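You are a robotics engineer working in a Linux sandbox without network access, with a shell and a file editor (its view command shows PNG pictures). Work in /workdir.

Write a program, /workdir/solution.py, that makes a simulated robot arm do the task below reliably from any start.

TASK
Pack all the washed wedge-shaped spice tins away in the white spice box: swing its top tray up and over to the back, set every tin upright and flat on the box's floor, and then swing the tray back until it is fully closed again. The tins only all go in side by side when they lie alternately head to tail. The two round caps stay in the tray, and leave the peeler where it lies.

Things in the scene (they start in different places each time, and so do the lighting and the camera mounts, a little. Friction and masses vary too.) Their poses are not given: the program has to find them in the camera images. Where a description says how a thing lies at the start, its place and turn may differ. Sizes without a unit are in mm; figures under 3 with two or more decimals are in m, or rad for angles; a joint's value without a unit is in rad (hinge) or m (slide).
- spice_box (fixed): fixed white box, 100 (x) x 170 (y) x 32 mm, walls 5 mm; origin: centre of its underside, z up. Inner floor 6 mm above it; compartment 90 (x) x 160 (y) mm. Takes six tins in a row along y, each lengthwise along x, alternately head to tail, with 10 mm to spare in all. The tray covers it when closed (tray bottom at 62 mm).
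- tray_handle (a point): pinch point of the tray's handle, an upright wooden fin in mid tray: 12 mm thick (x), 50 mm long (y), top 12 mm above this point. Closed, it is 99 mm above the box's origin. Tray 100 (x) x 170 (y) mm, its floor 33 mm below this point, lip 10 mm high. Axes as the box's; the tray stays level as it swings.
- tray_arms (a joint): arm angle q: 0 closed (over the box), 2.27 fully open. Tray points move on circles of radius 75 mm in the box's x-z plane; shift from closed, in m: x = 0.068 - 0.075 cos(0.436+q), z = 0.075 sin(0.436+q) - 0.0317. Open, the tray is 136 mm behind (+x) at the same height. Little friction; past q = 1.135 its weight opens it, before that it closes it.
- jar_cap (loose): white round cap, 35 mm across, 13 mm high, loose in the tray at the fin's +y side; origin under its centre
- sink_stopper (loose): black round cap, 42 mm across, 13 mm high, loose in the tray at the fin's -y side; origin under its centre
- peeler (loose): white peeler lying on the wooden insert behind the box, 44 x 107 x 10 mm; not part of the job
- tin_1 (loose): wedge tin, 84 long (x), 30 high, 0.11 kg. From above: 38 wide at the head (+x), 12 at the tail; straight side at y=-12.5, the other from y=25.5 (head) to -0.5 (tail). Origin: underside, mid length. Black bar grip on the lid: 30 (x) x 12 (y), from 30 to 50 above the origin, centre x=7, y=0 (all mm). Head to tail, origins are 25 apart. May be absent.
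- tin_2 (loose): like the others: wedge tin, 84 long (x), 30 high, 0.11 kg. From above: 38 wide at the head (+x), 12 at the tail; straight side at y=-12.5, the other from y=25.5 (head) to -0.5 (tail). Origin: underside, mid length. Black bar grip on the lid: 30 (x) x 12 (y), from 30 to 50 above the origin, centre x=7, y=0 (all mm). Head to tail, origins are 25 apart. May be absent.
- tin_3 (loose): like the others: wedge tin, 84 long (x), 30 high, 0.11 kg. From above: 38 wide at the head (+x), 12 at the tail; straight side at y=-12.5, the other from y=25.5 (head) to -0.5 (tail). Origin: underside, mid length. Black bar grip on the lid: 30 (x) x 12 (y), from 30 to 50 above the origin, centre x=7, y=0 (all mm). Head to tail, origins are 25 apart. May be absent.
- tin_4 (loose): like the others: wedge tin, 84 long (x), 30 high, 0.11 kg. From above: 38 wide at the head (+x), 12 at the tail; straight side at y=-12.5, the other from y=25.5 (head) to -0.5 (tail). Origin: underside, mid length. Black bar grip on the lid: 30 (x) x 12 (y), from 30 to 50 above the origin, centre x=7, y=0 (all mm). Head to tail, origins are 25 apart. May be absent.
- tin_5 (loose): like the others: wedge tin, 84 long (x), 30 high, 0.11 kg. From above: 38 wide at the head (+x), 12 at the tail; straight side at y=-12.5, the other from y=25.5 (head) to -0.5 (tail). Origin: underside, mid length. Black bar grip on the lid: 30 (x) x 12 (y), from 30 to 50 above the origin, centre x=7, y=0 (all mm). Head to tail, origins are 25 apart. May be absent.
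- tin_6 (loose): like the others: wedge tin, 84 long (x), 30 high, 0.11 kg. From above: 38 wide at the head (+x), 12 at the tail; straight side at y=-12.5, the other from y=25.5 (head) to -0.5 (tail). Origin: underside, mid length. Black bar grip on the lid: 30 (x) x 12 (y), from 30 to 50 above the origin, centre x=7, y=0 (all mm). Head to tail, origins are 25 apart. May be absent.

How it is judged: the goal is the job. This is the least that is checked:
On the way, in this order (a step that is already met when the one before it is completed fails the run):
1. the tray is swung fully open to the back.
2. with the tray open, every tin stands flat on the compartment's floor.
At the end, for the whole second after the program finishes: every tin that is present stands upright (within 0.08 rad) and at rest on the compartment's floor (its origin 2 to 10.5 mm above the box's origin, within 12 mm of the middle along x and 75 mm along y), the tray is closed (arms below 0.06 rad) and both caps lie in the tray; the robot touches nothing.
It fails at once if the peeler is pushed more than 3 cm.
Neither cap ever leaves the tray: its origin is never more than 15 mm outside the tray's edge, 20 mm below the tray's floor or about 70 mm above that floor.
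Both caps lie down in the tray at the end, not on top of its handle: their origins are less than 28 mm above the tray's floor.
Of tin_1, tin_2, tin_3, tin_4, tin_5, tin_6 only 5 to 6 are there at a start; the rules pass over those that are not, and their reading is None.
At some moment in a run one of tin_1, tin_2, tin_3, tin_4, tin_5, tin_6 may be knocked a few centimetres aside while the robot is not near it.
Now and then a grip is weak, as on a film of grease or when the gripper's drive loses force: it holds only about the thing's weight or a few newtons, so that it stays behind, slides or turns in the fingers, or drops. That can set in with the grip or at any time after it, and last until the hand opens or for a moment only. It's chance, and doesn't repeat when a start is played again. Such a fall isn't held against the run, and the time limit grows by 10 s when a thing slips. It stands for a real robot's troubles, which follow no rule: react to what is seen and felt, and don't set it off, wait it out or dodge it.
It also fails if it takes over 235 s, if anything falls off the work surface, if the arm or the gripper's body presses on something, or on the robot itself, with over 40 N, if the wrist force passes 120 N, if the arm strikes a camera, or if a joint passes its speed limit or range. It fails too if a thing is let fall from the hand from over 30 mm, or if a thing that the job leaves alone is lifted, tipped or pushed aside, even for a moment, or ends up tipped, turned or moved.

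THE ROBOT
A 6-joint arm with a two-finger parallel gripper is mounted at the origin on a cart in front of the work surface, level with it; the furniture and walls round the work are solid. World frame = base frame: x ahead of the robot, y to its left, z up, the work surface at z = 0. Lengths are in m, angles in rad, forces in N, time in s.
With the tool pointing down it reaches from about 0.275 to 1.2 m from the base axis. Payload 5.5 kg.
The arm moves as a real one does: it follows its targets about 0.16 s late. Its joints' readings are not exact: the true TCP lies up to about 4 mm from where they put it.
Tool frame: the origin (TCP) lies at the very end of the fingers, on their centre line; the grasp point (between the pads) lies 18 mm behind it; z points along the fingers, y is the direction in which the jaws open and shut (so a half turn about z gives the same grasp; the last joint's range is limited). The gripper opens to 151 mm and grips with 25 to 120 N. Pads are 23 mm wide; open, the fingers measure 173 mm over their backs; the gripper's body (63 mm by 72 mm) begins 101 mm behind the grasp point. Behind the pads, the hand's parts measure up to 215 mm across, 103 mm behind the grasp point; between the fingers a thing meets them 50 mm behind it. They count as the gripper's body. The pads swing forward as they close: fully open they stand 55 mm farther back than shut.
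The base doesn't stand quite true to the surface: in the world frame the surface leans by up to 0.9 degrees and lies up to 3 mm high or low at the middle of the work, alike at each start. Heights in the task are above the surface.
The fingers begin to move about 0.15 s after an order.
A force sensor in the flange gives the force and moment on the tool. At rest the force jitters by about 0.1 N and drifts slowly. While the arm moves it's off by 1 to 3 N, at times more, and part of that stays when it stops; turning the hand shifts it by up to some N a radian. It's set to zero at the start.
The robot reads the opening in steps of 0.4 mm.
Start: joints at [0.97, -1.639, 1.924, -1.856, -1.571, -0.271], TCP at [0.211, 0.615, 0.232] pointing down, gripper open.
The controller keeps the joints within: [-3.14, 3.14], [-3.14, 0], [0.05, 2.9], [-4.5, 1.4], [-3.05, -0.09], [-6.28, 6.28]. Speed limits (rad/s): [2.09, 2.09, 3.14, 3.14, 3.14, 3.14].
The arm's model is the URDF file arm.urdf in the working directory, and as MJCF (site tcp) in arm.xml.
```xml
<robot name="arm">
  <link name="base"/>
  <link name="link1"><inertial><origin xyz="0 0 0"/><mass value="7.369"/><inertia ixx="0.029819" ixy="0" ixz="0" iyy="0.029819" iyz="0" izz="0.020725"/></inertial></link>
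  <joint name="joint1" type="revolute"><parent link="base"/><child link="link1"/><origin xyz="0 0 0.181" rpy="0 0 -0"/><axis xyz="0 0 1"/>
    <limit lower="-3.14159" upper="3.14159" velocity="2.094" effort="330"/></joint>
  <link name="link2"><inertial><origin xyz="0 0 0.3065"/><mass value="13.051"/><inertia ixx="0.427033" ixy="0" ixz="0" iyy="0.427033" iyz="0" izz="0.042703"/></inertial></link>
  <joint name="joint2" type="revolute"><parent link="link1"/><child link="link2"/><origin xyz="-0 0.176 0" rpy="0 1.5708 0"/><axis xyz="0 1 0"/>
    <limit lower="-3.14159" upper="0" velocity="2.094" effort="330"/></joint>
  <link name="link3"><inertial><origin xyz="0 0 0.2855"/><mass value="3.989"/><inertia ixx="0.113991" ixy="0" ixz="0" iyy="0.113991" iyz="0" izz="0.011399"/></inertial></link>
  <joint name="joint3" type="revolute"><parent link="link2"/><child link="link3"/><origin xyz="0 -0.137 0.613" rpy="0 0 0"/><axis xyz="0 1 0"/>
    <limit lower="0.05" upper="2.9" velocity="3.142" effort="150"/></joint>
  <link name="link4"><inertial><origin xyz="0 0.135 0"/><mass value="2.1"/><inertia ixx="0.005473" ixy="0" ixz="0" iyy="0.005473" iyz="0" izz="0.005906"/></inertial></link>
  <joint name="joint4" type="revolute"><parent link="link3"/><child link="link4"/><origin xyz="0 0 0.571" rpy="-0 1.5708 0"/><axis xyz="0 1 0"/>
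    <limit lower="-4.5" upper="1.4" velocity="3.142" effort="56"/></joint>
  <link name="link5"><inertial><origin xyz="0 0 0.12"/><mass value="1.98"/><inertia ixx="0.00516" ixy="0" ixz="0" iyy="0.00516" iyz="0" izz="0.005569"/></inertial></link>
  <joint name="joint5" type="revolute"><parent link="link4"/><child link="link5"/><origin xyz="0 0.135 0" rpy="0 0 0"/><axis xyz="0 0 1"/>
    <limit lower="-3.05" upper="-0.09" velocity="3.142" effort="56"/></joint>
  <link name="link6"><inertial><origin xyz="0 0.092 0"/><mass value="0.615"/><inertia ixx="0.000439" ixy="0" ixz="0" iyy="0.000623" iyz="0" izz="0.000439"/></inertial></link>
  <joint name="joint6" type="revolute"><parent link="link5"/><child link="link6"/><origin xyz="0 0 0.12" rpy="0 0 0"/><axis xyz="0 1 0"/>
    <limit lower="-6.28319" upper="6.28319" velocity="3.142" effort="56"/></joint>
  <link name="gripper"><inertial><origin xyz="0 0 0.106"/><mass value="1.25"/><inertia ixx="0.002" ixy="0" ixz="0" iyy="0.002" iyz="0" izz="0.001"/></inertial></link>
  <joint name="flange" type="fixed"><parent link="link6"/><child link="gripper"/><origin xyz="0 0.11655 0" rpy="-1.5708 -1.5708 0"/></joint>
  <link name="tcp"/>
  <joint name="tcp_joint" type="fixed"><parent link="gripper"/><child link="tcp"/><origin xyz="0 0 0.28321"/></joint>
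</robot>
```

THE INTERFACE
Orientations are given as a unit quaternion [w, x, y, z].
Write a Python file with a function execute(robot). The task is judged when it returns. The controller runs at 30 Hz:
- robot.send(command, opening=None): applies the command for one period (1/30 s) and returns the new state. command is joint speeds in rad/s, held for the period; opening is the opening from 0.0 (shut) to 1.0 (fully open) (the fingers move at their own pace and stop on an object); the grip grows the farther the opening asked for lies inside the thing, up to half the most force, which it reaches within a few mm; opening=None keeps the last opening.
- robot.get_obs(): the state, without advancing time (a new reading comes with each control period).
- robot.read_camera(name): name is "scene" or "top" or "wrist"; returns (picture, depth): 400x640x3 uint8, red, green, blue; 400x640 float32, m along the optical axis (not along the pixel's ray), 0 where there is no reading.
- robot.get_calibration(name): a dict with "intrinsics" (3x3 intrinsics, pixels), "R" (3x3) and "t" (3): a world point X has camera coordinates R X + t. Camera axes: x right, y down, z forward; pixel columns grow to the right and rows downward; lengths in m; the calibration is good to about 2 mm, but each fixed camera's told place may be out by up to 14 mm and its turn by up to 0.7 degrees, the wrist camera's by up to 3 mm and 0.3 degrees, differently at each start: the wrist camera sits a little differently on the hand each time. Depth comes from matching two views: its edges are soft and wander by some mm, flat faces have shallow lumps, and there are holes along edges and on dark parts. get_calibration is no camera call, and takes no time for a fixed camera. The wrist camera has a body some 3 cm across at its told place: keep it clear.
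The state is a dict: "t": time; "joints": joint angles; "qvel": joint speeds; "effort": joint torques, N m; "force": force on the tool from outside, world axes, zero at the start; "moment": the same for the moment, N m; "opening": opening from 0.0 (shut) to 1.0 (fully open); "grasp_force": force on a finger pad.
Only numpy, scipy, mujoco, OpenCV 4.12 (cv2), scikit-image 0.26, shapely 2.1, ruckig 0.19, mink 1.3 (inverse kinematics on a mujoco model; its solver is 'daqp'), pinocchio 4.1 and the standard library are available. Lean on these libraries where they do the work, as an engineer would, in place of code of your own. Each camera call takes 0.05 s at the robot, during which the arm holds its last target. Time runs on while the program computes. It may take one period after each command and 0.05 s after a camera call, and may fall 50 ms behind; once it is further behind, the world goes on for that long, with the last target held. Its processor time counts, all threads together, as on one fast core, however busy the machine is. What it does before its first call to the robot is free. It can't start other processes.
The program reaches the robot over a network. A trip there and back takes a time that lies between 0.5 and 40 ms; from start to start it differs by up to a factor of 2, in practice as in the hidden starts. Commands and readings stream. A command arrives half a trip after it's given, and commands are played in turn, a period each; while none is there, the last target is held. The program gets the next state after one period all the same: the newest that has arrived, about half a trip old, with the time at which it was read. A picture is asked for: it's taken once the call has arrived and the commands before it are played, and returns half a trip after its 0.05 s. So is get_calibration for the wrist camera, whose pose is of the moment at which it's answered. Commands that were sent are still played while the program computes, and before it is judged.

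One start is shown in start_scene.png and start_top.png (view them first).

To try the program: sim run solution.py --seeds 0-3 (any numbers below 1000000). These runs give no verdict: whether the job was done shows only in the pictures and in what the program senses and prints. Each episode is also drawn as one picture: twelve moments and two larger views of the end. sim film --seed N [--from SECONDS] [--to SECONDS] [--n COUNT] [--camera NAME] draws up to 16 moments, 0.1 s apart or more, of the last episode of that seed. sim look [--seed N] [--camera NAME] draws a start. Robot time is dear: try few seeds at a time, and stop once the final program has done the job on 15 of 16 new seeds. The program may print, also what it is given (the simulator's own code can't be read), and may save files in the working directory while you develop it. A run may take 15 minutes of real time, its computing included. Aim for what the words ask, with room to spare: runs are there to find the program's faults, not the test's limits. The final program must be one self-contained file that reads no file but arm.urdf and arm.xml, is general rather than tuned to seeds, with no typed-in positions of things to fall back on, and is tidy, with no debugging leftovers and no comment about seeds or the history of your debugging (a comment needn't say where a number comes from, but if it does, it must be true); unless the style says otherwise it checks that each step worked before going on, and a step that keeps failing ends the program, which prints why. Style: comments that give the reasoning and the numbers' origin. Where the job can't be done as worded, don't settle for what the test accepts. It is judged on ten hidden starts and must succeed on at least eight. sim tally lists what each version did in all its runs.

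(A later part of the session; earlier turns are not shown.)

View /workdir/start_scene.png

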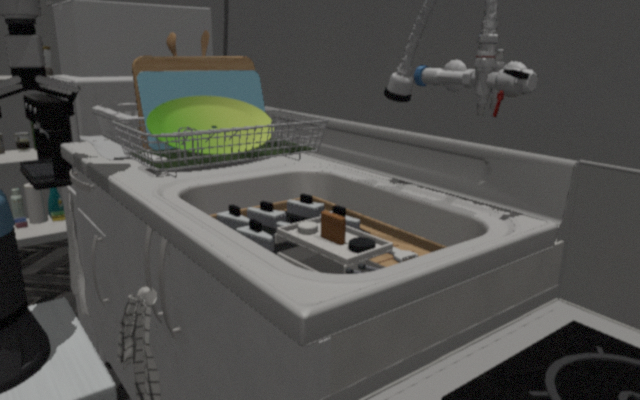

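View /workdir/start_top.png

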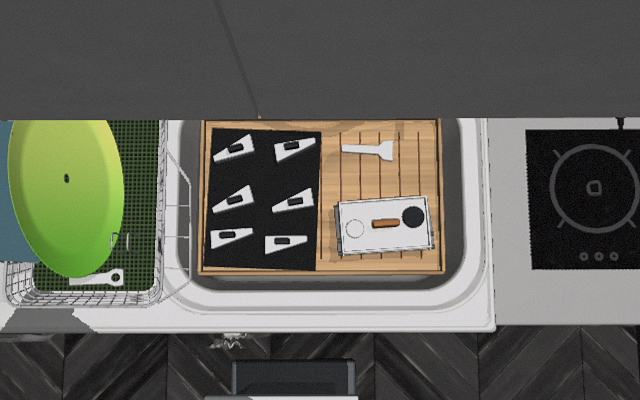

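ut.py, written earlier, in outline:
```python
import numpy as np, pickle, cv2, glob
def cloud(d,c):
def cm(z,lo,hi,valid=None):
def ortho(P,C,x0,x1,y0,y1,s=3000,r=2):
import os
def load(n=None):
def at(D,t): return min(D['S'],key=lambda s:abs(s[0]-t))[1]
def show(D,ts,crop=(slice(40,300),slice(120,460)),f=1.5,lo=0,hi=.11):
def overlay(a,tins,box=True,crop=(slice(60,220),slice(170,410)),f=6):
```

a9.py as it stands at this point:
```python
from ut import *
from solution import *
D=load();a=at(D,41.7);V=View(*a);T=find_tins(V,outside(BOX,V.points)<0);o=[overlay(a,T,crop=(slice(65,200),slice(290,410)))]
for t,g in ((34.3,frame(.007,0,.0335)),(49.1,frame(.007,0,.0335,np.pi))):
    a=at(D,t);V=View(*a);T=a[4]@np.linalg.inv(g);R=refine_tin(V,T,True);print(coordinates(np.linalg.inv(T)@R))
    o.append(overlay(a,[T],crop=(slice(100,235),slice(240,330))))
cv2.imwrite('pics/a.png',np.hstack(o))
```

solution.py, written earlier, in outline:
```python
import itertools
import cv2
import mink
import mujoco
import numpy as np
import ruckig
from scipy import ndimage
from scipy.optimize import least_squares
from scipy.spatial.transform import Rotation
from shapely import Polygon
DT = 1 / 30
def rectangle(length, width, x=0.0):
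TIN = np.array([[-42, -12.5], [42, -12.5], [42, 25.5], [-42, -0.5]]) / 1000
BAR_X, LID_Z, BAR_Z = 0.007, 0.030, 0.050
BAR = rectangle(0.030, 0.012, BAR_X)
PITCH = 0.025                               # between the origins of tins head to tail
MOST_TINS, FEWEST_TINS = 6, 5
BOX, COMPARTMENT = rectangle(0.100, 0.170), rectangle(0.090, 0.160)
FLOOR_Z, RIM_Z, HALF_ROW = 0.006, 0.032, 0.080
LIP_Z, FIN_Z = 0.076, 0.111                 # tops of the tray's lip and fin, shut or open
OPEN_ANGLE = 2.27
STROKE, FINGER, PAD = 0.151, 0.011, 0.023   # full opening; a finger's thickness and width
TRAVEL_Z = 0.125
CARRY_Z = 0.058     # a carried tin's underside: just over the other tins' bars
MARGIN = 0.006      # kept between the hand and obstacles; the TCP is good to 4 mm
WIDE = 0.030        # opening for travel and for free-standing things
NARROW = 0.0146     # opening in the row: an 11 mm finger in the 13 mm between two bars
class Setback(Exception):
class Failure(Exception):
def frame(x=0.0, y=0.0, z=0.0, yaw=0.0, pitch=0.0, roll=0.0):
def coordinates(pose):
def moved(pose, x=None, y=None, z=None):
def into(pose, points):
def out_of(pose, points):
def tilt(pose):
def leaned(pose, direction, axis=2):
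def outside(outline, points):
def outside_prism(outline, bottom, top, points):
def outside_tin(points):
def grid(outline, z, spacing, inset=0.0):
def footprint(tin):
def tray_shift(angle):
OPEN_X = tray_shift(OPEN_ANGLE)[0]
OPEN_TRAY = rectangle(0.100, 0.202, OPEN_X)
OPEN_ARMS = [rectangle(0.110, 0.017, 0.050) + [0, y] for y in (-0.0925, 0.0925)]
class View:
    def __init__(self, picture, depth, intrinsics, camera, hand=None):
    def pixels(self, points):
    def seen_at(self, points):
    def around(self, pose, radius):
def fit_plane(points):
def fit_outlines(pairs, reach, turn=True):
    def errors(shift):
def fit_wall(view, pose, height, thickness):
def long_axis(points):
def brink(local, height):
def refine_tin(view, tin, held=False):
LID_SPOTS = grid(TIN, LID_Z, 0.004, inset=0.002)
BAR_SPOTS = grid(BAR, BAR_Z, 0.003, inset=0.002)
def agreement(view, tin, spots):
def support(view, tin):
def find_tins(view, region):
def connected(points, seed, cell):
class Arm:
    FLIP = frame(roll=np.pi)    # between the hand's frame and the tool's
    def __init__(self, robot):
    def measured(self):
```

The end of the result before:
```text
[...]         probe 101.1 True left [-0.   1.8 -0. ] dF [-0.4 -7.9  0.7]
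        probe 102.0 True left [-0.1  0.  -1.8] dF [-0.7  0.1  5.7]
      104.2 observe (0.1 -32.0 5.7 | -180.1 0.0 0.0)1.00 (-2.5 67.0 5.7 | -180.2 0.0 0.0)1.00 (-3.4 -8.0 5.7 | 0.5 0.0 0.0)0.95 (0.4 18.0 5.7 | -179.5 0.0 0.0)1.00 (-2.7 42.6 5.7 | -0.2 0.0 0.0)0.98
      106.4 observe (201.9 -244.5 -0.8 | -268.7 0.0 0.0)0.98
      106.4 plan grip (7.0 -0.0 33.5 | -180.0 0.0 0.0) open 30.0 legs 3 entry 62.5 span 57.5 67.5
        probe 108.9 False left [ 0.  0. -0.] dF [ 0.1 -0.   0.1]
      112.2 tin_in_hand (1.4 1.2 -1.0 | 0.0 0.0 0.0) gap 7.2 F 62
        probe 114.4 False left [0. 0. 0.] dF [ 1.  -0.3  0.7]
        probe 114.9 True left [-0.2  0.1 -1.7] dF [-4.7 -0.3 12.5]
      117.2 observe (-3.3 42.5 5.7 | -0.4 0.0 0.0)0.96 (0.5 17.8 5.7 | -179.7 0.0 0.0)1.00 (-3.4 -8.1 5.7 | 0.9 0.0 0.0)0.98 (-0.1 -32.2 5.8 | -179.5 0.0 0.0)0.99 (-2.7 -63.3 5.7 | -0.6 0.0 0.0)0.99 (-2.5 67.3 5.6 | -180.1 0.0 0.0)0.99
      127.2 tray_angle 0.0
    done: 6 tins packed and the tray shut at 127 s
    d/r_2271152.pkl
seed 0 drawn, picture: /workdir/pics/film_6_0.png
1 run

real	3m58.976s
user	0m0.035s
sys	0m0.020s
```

```bash
cd /workdir; cat > a9.py <<'E'
from ut import *
from solution import *
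D=load();a=at(D,117.2);V=View(*a);T=find_tins(V,outside(BOX,V.points)<0);o=[overlay(a,T,crop=(slice(65,200),slice(190,410)),f=7),overlay(a,[],False,crop=(slice(65,200),slice(190,410)),f=7)]
cv2.imwrite('pics/a.png',np.vstack(o))
L=D['L'];print(L[(L[:,0]>94)&(L[:,0]<98)][::3][:,[0,1,2,3,4,7,8,9,10,11,14]])
E
python3 a9.py
```

View /workdir/pics/a.png

View /workdir/pics/film_6_0.png

```text
[[ 94.0083   0.1003  -0.2762   0.0332  -1.6725  -0.415  -11.5923   0.185    0.0299   0.       0.0365]
 [ 94.1083   0.1003  -0.2762   0.0332  -1.6725  -0.3966 -11.3877   0.7582   0.0299   0.       0.0341]
 [ 94.2083   0.1003  -0.2762   0.0332  -1.6725  -0.0416 -11.3961   0.7456   0.0299   0.       0.0334]
 [ 94.3083   0.1003  -0.2762   0.0332  -1.6725   0.2612 -11.4083   0.6584   0.0299   0.       0.0332]
 [ 94.4083   0.1003  -0.2762   0.0332  -1.6725   0.2596 -11.5266   0.3388   0.0284   0.       0.0332]
 [ 94.5083   0.1003  -0.2762   0.0332  -1.6725   0.171  -11.5518   0.4393   0.0129   0.0555   0.0332]
 [ 94.6083   0.1003  -0.2762   0.0332  -1.6725  -0.4491 -10.2632   8.7428   0.0072  62.7601   0.0339]
 [ 94.7083   0.1003  -0.2762   0.0332  -1.6725  -0.3505 -10.1447   8.6221   0.0072  62.7585   0.0339]
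 [ 94.8083   0.1003  -0.2762   0.0334  -1.6725  -0.3696 -10.2437   8.3967   0.0072  62.7552   0.0339]
 [ 94.9083   0.1003  -0.2762   0.0376  -1.6725   0.7535 -11.8583   0.3369   0.0072  61.6207   0.034 ]
 [ 95.0083   0.1003  -0.2762   0.049   -1.6725   0.1614 -11.3447  -1.8343   0.0072  61.5022   0.0361]
 [ 95.1083   0.1003  -0.2762   0.0651  -1.6725   0.0683 -10.7094  -2.0649   0.0072  61.5015   0.0442]
 [ 95.2083   0.1003  -0.2762   0.0803  -1.6727   0.1568  -9.7321  -2.053    0.0072  61.5026   0.0575]
 [ 95.3083   0.0995  -0.2751   0.0892  -1.6836   0.1995 -12.3531  -0.4919   0.0072  61.5045   0.0723]
 [ 95.4083   0.0963  -0.2709   0.0915  -1.7277  -0.1492 -12.1265  -0.8536   0.0072  61.5127   0.0837]
 [ 95.5083   0.0903  -0.263    0.0915  -1.81    -1.252  -11.9365   0.8298   0.0072  61.5216   0.0892]
 [ 95.6083   0.0815  -0.2514   0.0915  -1.9306  -1.7984 -12.5853  -2.1019   0.0072  61.5184   0.0909]
 [ 95.7083   0.0703  -0.2367   0.0915  -2.0832  -2.1024 -12.4547  -1.5179   0.0072  61.5188   0.0913]
 [ 95.8083   0.0585  -0.2212   0.0915  -2.2451  -2.3469 -12.3063  -0.7534   0.0072  61.5182   0.0915]
 [ 95.9083   0.0467  -0.2056   0.0915  -2.4071  -4.9664 -11.9255   0.7144   0.0072  61.5169   0.0915]
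 [ 96.0083   0.0348  -0.19     0.0915  -2.569   -4.9047 -11.12    -1.6215   0.0072  61.516    0.0916]
 [ 96.1083   0.023   -0.1745   0.0915  -2.7309  -3.5486  -8.6262  -0.818    0.0072  61.515    0.0915]
 [ 96.2083   0.0119  -0.1598   0.0915  -2.8835  -2.1537  -8.5715  -0.1062   0.0072  61.5087   0.0916]
 [ 96.3083   0.003   -0.1482   0.0915  -3.0041  -5.0294  -9.2957  -0.5639   0.0072  61.504    0.0916]
 [ 96.4083  -0.003   -0.14     0.0915  -3.0864  -5.9872  -6.3027  -0.1958   0.0072  61.2806   0.0916]
 [ 96.5083  -0.0062  -0.1315   0.0915  -3.1305  -6.6627  -7.5501  -1.3771   0.0117   5.8175   0.0916]
 [ 96.6083  -0.007   -0.1186   0.0915  -3.1414  -7.7101  -7.768   -0.6515   0.0053  67.5693   0.0915]
 [ 96.7083  -0.007   -0.1003   0.0915  -3.1416  -6.3112  -7.2687   0.8126   0.0053  67.5712   0.0915]
 [ 96.8083  -0.007   -0.0804   0.0915  -3.1416  -6.7911  -6.826   -0.8529   0.0053  67.572    0.0915]
 [ 96.9083  -0.007   -0.061    0.0915  -3.1416  -6.3243  -7.4358  -0.8925   0.0053  67.5719   0.0915]
 [ 97.0083  -0.007   -0.0466   0.0915  -3.1416  -6.5005  -6.4094  -0.7251   0.0053  67.5714   0.0915]
 [ 97.1083  -0.007   -0.04     0.0915  -3.1416  -5.8001  -5.8743  -1.0343   0.0053  67.5728   0.0914]
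 [ 97.2083  -0.007   -0.039    0.0915  -3.1416  -6.4232  -5.6684  -0.4466   0.0053  67.5735   0.0915]
 [ 97.3083  -0.007   -0.039    0.0915  -3.1416  -6.47    -6.2646  -0.5453   0.0053  67.5732   0.0915]
 [ 97.4083  -0.007   -0.039    0.0915  -3.1416  -6.1942  -6.2909  -0.55     0.0053  67.5735   0.0914]
 [ 97.5083  -0.007   -0.039    0.0915  -3.1416  -5.9559  -6.1839  -0.2693   0.0053  67.5732   0.0915]
 [ 97.7167  -0.007   -0.039    0.0912  -3.1416  -6.0443  -6.2514  -0.3801   0.0053  67.5731   0.0914]
 [ 97.8167  -0.0066  -0.0391   0.0882  -3.1416  -5.8     -6.2843  -0.229    0.0053  67.5741   0.0912]
 [ 97.9167  -0.0061  -0.0392   0.0844  -3.1416  -6.0498  -6.8243  -0.473    0.0053  67.5744   0.0893]]
```

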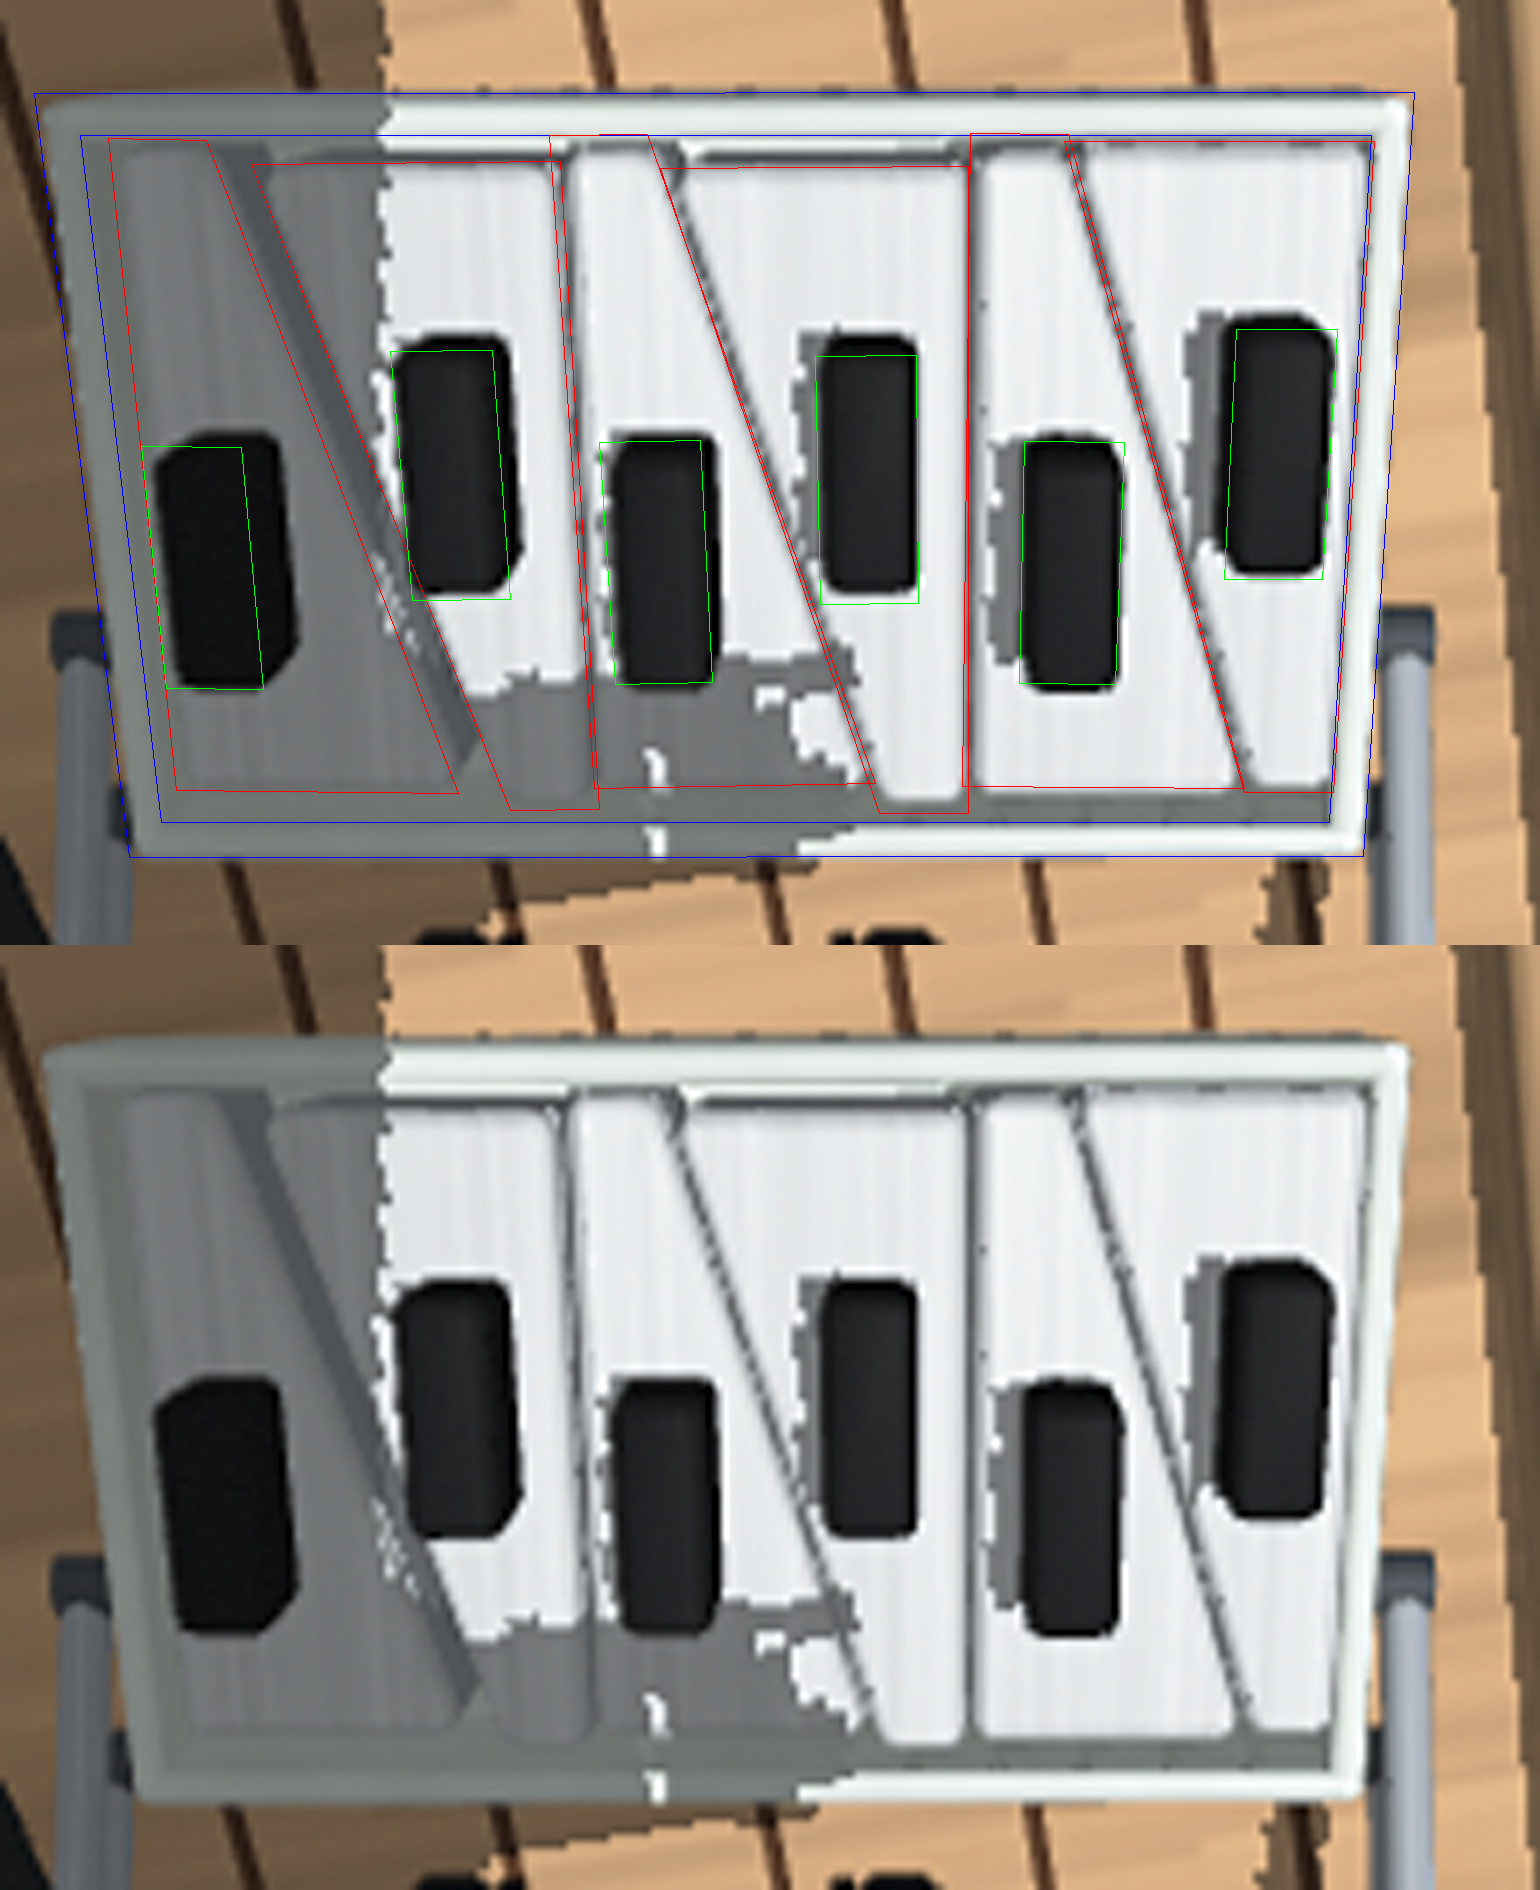

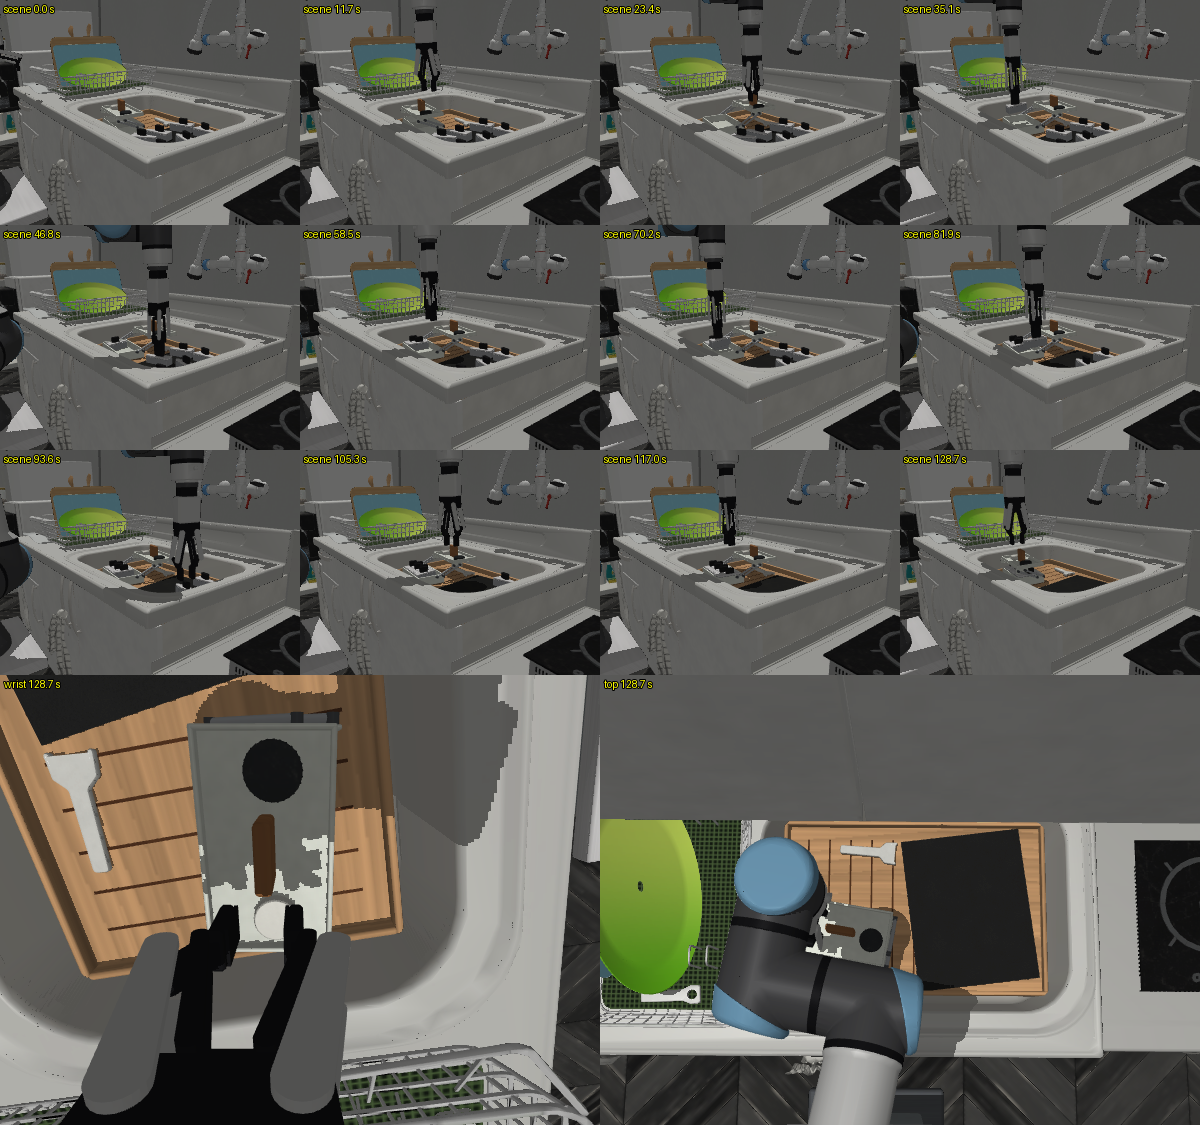

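```bash
cd /workdir; cat >> ut.py <<'E'
def bar_truth(a,T):
    """colour-silhouette fit of the bar: returns corrected x,y"""
    import solution as s
    from scipy.optimize import minimize
    V=s.View(*a);g=a[0].max(2).astype(np.float32)
    c=V.pixels(s.out_of(T,np.array([.007,0,.04])));x0,y0=c-30
    g=g[y0:y0+60,x0:x0+60];m=(g<.62*np.minimum(np.median(g),cv2.morphologyEx(g,cv2.MORPH_CLOSE,np.ones((25,25))))).astype(np.uint8)
    m=cv2.morphologyEx(m,cv2.MORPH_OPEN,np.ones((7,7)));n,l=cv2.connectedComponents(m);m=l==l[30,30]
    v,u=np.nonzero(m);obs=np.array([u.mean()+x0,v.mean()+y0])
    from shapely import MultiPoint
    def cen(d):
        P=np.array([(x,y,z) for x,y in s.BAR for z in (.03,.049)]);p=s.into(V.camera,s.out_of(T,P)+np.r_[d,0])@V.intrinsics.T
        return np.array(MultiPoint(p[:,:2]/p[:,2:]).convex_hull.centroid.coords[0])
    J=np.c_[cen([.001,0])-cen([0,0]),cen([0,.001])-cen([0,0])]
    return T[:2,3]*1000+np.linalg.solve(J,obs-cen([0,0]))
E
cat > a9.py <<'E'
from ut import *
from solution import *
D=load()
for t in (42.1,58.8,75.3,89.7,104.2,117.2):
  a=at(D,t);V=View(*a);T=sorted(find_tins(V,outside(BOX,V.points)<0),key=lambda t:-t[1,3]);print([bar_truth(a,t).round(1) for t in T])
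o=[]
for i,t in enumerate((34.8,49.6,68.7,82.8,97.5,112.2)):
    g=frame(.007,0,.0335+(.007 if i==4 else 0),np.pi*(i%2));a=at(D,t);V=View(*a);T=a[4]@np.linalg.inv(g);R=refine_tin(V,T,True)
    l=V.around(R,.055);b=brink(l,LID_Z);sg=1 if i%2==0 else -1
    e=b[(b[:,0]*sg>.038)&(b[:,1]>-.009)&(b[:,1]<(.02 if sg>0 else -.003))];st=b[(b[:,0]*sg<.037)&(b[:,1]<-.009)];sl=b[(b[:,0]*sg<.037)&(b[:,1]>-.003)]
    print(coordinates(np.linalg.inv(T)@R)[:3]*1000,'end',outside(TIN,e).mean()*1000,len(e),'straight',outside(TIN,st).mean()*1000,len(st),'slant',outside(TIN,sl).mean()*1000,len(sl))
    o.append(overlay(a,[R],crop=(slice(100,215),slice(245,325)),f=7))
cv2.imwrite('pics/a.png',np.vstack([np.hstack(o[:3]),np.hstack(o[3:])]))
E
python3 a9.py
```

View /workdir/pics/a.png

```text
[array([-2.3, 43.3])]
[array([-2.5, 66.4]), array([-1.5, 41.5])]
[array([-2.4, 66.1]), array([-1.2, 42.6]), array([-0.2, 16.6])]
[array([-2.6, 66.3]), array([-1.3, 42.6]), array([ 0. , 17.7]), array([-1.5, -8.5])]
[array([-2.6, 66.3]), array([-1.3, 42.5]), array([ 0.1, 17.8]), array([-1.3, -7.7]), array([  0.2, -33.1])]
[array([-2.5, 66.3]), array([-1.3, 42.5]), array([ 0. , 17.7]), array([-1.3, -7.7]), array([  0.3, -33.1]), array([ -1.6, -63.1])]
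[ 0.5547 -0.7686 -1.0323] end -0.0722691196601312 44 straight -1.67796932952363 25 slant -1.4923153328425913 28
[ 2.3753  1.4085 -0.8732] end 1.24927049790454 9 straight -0.8412218993426922 42 slant -0.8762425329048091 43
[-3.1355 -1.2673 -0.9766] end -0.0506269628357596 43 straight -1.8473152168762292 21 slant -1.3054788971776285 25
[ 2.5989  1.2602 -0.8878] end 1.6366484688337464 10 straight -0.921150889267338 40 slant -0.8805820084565803 41
[ 1.0004 -0.241  -0.9618] end -0.07045303750267064 44 straight -1.0021277996335085 30 slant -2.1723810312955787 31
[ 1.4607  1.2919 -0.8653] end 1.4462101584161486 9 straight -0.909878891370177 42 slant -0.8757256910570286 42
```

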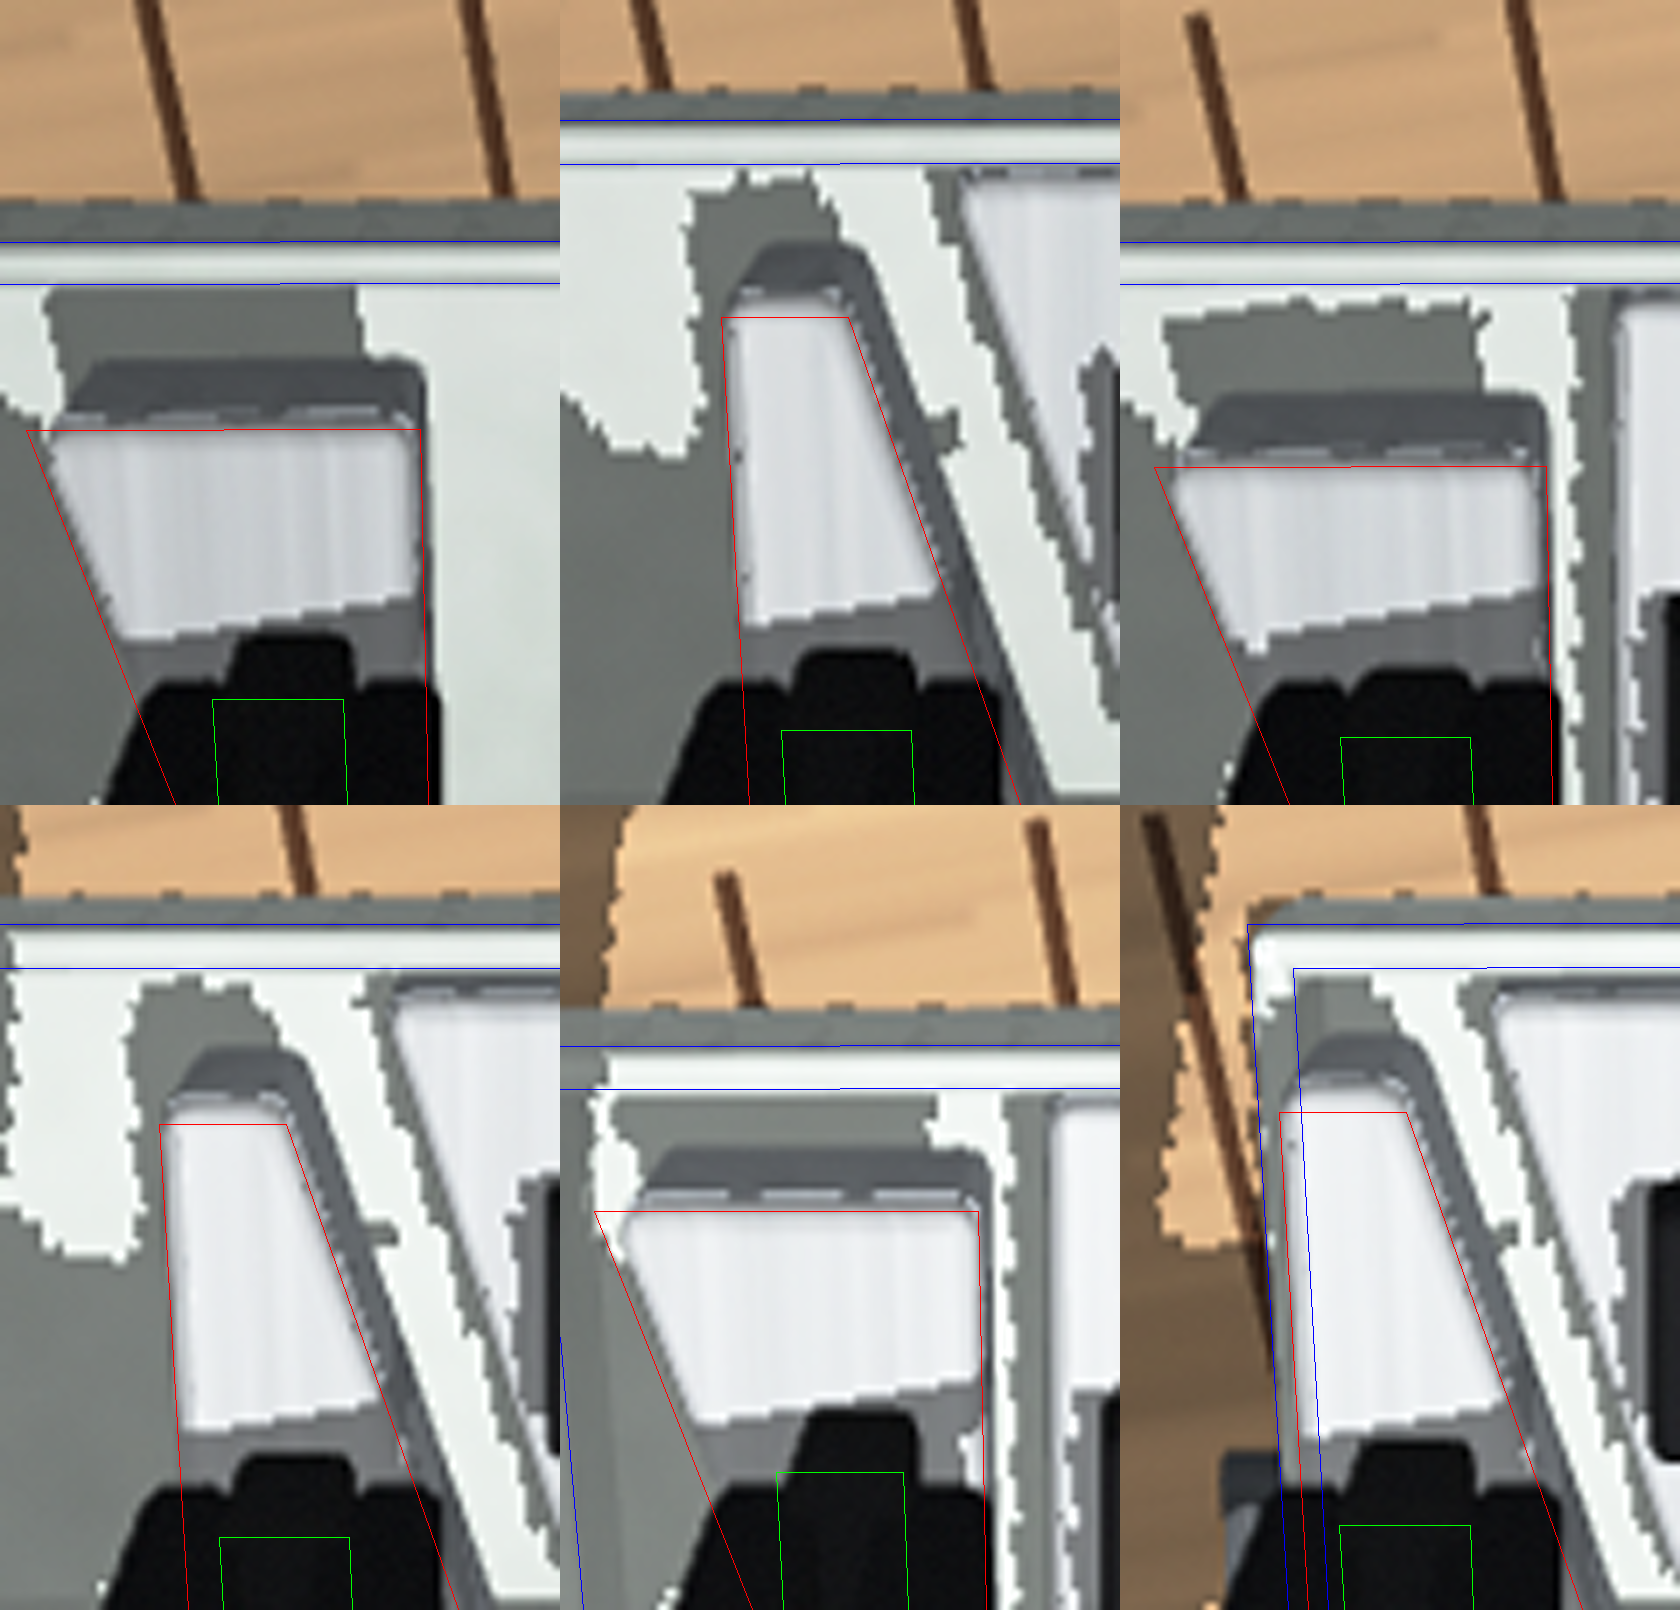

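```bash
cd /workdir; cat > a9.py <<'E'
from ut import *
from solution import *
D=load();L=D['L'];L[:,[1,2,3,10,12,13,14]]*=1000
print(L[(L[:,0]>34.5)&(L[:,0]<42)][::4][:,[0,1,2,3,4,7,8,9,10,11,12,13,14]].round(2))
o=[]
for t in (42.1,49.6,58.8):
  a=at(D,t);o.append(overlay(a,[frame(0,.0433,.006,np.pi)],crop=(slice(65,220),slice(290,400)),f=5))
cv2.imwrite('pics/a.png',np.hstack(o))
E
python3 a9.py
```

View /workdir/pics/a.png

```text
[[  34.51   -7.     43.     91.5    -3.14   -6.1    -5.26   -0.08    7.19   61.17   -6.98   37.27   91.51]
 [  34.64   -7.     43.     91.5    -3.14   -6.07   -6.25   -0.81    7.19   61.17   -7.06   41.91   91.45]
 [  34.78   -7.     43.     91.5    -3.14   -5.77   -6.42   -0.55    7.19   61.18   -7.09   42.83   91.44]
 [  35.03   -6.96   42.96   90.52   -3.14   -6.     -6.71   -0.89    7.19   61.18   -7.08   42.99   91.4 ]
 [  35.17   -6.65   42.61   82.91   -3.14   -6.09   -6.79   -0.19    7.19   61.18   -6.84   42.9    89.91]
 [  35.3    -6.4    42.33   76.89   -3.14   -7.3    -6.94    0.46    7.19   61.18   -6.65   42.69   83.64]
 [  35.43   -6.39   42.32   76.6    -3.14   -5.97   -7.35   -1.43    7.19   61.18   -6.63   42.42   78.18]
 [  35.57   -6.39   42.32   76.6    -3.14   -5.96   -7.     -0.72    7.19   61.18   -6.55   42.32   76.77]
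 [  35.7    -6.39   42.32   76.56   -3.14   -6.18   -6.87   -0.72    7.19   61.18   -6.46   42.33   76.6 ]
 [  35.83   -6.39   42.32   73.75   -3.14   -6.39   -6.44   -0.4     7.19   61.18   -6.41   42.33   76.27]
 [  35.97   -6.39   42.32   69.78   -3.14   -5.94   -6.65   -0.1     7.19   61.18   -6.38   42.34   73.91]
 [  36.1    -6.39   42.32   65.81   -3.14   -5.88   -6.66   -0.34    7.19   61.18   -6.41   42.36   70.22]
 [  36.23   -6.39   42.32   61.83   -3.14   -6.21   -6.55   -1.45    7.19   61.18   -6.45   42.35   66.25]
 [  36.37   -6.39   42.32   57.86   -3.14   -6.38   -7.26   -0.88    7.19   61.18   -6.47   42.34   62.25]
 [  36.5    -6.39   42.32   53.89   -3.14   -5.82   -6.52   -0.81    7.19   61.18   -6.46   42.36   58.31]
 [  36.63   -6.39   42.32   49.92   -3.14   -6.32   -6.47   -0.75    7.19   61.18   -6.45   42.34   54.33]
 [  36.77   -6.39   42.32   45.94   -3.14   -6.25   -6.56   -0.49    7.19   61.18   -6.45   42.35   50.39]
 [  36.9    -6.39   42.32   42.39   -3.14   -5.6    -6.35   -0.73    7.19   61.18   -6.5    42.37   46.37]
 [  37.03   -6.39   42.32   42.1    -3.14   -5.59   -6.97   -1.58    7.19   61.18   -6.54   42.36   43.18]
 [  37.17   -6.39   42.32   42.1    -3.14   -6.01   -6.66   -0.62    7.19   61.18   -6.52   42.33   42.22]
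 [  37.3    -6.39   42.69   42.1    -3.14   -5.82   -6.99   -0.58    7.19   61.18   -6.45   42.36   42.06]
 [  37.43   -6.39   43.41   42.1    -3.14   -5.7    -6.94   -0.43    7.19   61.18   -6.44   42.71   42.06]
 [  37.57   -6.39   44.14   42.1    -3.14   -5.76   -7.06   -0.98    7.19   61.18   -6.46   43.35   42.02]
 [  37.7    -6.39   44.32   42.1    -3.14   -6.02   -7.11   -0.77    7.19   61.18   -6.43   44.04   42.04]
 [  37.83   -6.39   44.32   42.1    -3.14   -6.05   -6.9    -0.54    7.19   61.18   -6.44   44.27   42.06]
 [  37.97   -6.39   44.32   41.62   -3.14   -6.22   -7.09   -0.59    7.19   61.18   -6.44   44.32   42.03]
 [  38.1    -6.39   44.32   40.61   -3.14   -5.96   -7.03   -0.06    7.19   61.18   -6.43   44.35   41.57]
 [  38.23   -6.39   44.32   39.59   -3.14   -5.65   -7.33   -0.45    7.19   61.18   -6.42   44.33   40.64]
 [  38.37   -6.46   44.31   40.28   -3.14   -7.74   -7.13    8.09    7.19   62.48   -6.15   44.33   40.11]
 [  38.5    -6.46   44.31   40.28   -3.14   -5.64   -6.65   -0.54    8.71   43.36   -6.36   44.33   40.18]
 [  38.63   -6.46   44.31   40.28   -3.14   -5.92   -6.44    0.16   14.76    0.     -6.4    44.3    40.3 ]
 [  38.77   -6.46   44.31   40.32   -3.14   -5.67   -6.56    0.22   14.76    0.     -6.4    44.34   40.32]
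 [  38.9    -6.46   44.31   44.6    -3.14   -5.7    -6.66   -0.06   14.76    0.     -6.52   44.35   40.6 ]
 [  39.03   -6.46   44.31   54.93   -3.14   -5.71   -6.72   -1.31   14.76    0.     -6.62   44.33   44.74]
 [  39.17   -6.46   44.31   63.29   -3.14   -7.01   -5.91   -0.7    14.76    0.     -6.42   44.3    53.75]
 [  39.3    -6.46   44.31   64.32   -3.14   -6.11   -6.7     0.31   14.76    0.     -6.23   44.34   61.47]
 [  39.43   -6.46   44.31   67.89   -3.14   -6.     -6.66   -0.13   14.76    0.     -6.36   44.32   64.12]
 [  39.57   -6.46   43.32   74.11   -3.14   -6.29   -6.07   -0.83   14.76    0.     -6.53   44.32   67.79]
 [  39.7    -6.46   32.75   75.     -3.14   -5.15   -5.31    0.34   20.82    0.     -6.33   42.54   72.86]
 [  39.83   -6.46    8.13   75.     -3.14   -5.95   -5.06   -0.07   29.9     0.     -6.31   32.41   74.66]
 [  39.97   -6.46  -28.72   75.     -3.14   -6.93   -5.25   -0.35   29.9     0.     -6.18    9.4    75.01]
 [  40.1    -6.46  -68.06   75.     -3.14   -6.97   -6.49   -0.05   29.9     0.     -5.93  -24.79   75.1 ]
 [  40.23   -6.46  -99.54   75.     -3.14   -7.33   -6.82    0.07   29.9     0.     -5.83  -62.38   75.06]
 [  40.37   -6.23 -117.12   75.16   -3.14   -6.76   -7.39   -0.14   29.9     0.     -5.94  -93.72   75.09]
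 [  40.5    -0.43 -121.61   79.05   -3.14   -5.66   -8.05   -0.22   29.9     0.     -5.62 -112.77   75.45]
 [  40.63   16.31 -121.65   90.3    -3.14   -7.52   -7.5    -0.12   29.9     0.      0.01 -119.75   79.28]
 [  40.77   39.56 -121.65  105.93   -3.14   -6.99   -6.63   -0.93   29.9     0.     15.13 -121.34   89.61]
 [  40.9    58.74 -121.65  118.83   -3.14   -5.73   -6.6     0.22   29.9     0.     36.52 -121.69  104.08]
 [  41.03   66.58 -119.55  124.48   -3.14   -5.64   -6.43    0.46   29.9     0.     55.14 -121.73  116.6 ]
 [  41.17   63.91 -106.82  125.     -3.14   -5.     -7.64    0.03   29.9     0.     64.14 -118.92  123.1 ]
 [  41.3    57.    -81.29  125.     -3.14   -4.38   -8.03   -0.4    29.9     0.     63.52 -106.85  124.64]
 [  41.43   48.09  -48.35  125.     -3.14   -4.59   -7.21   -1.68   29.9     0.     57.72  -83.19  124.93]
 [  41.57   40.42  -20.04  125.     -3.14   -5.32   -8.02    0.63   29.9     0.     49.63  -52.55  125.03]
 [  41.7    36.1    -4.06  125.     -3.14   -5.43   -6.5    -0.37   29.9     0.     42.16  -25.05  125.08]
 [  41.83   35.01   -0.03  125.     -3.14   -7.18   -6.66   -0.38   29.9     0.     37.27   -7.93  125.06]
 [  41.97   35.      0.    125.     -3.14   -5.99   -6.85   -0.1    29.9     0.     35.49   -1.58  125.02]]
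```

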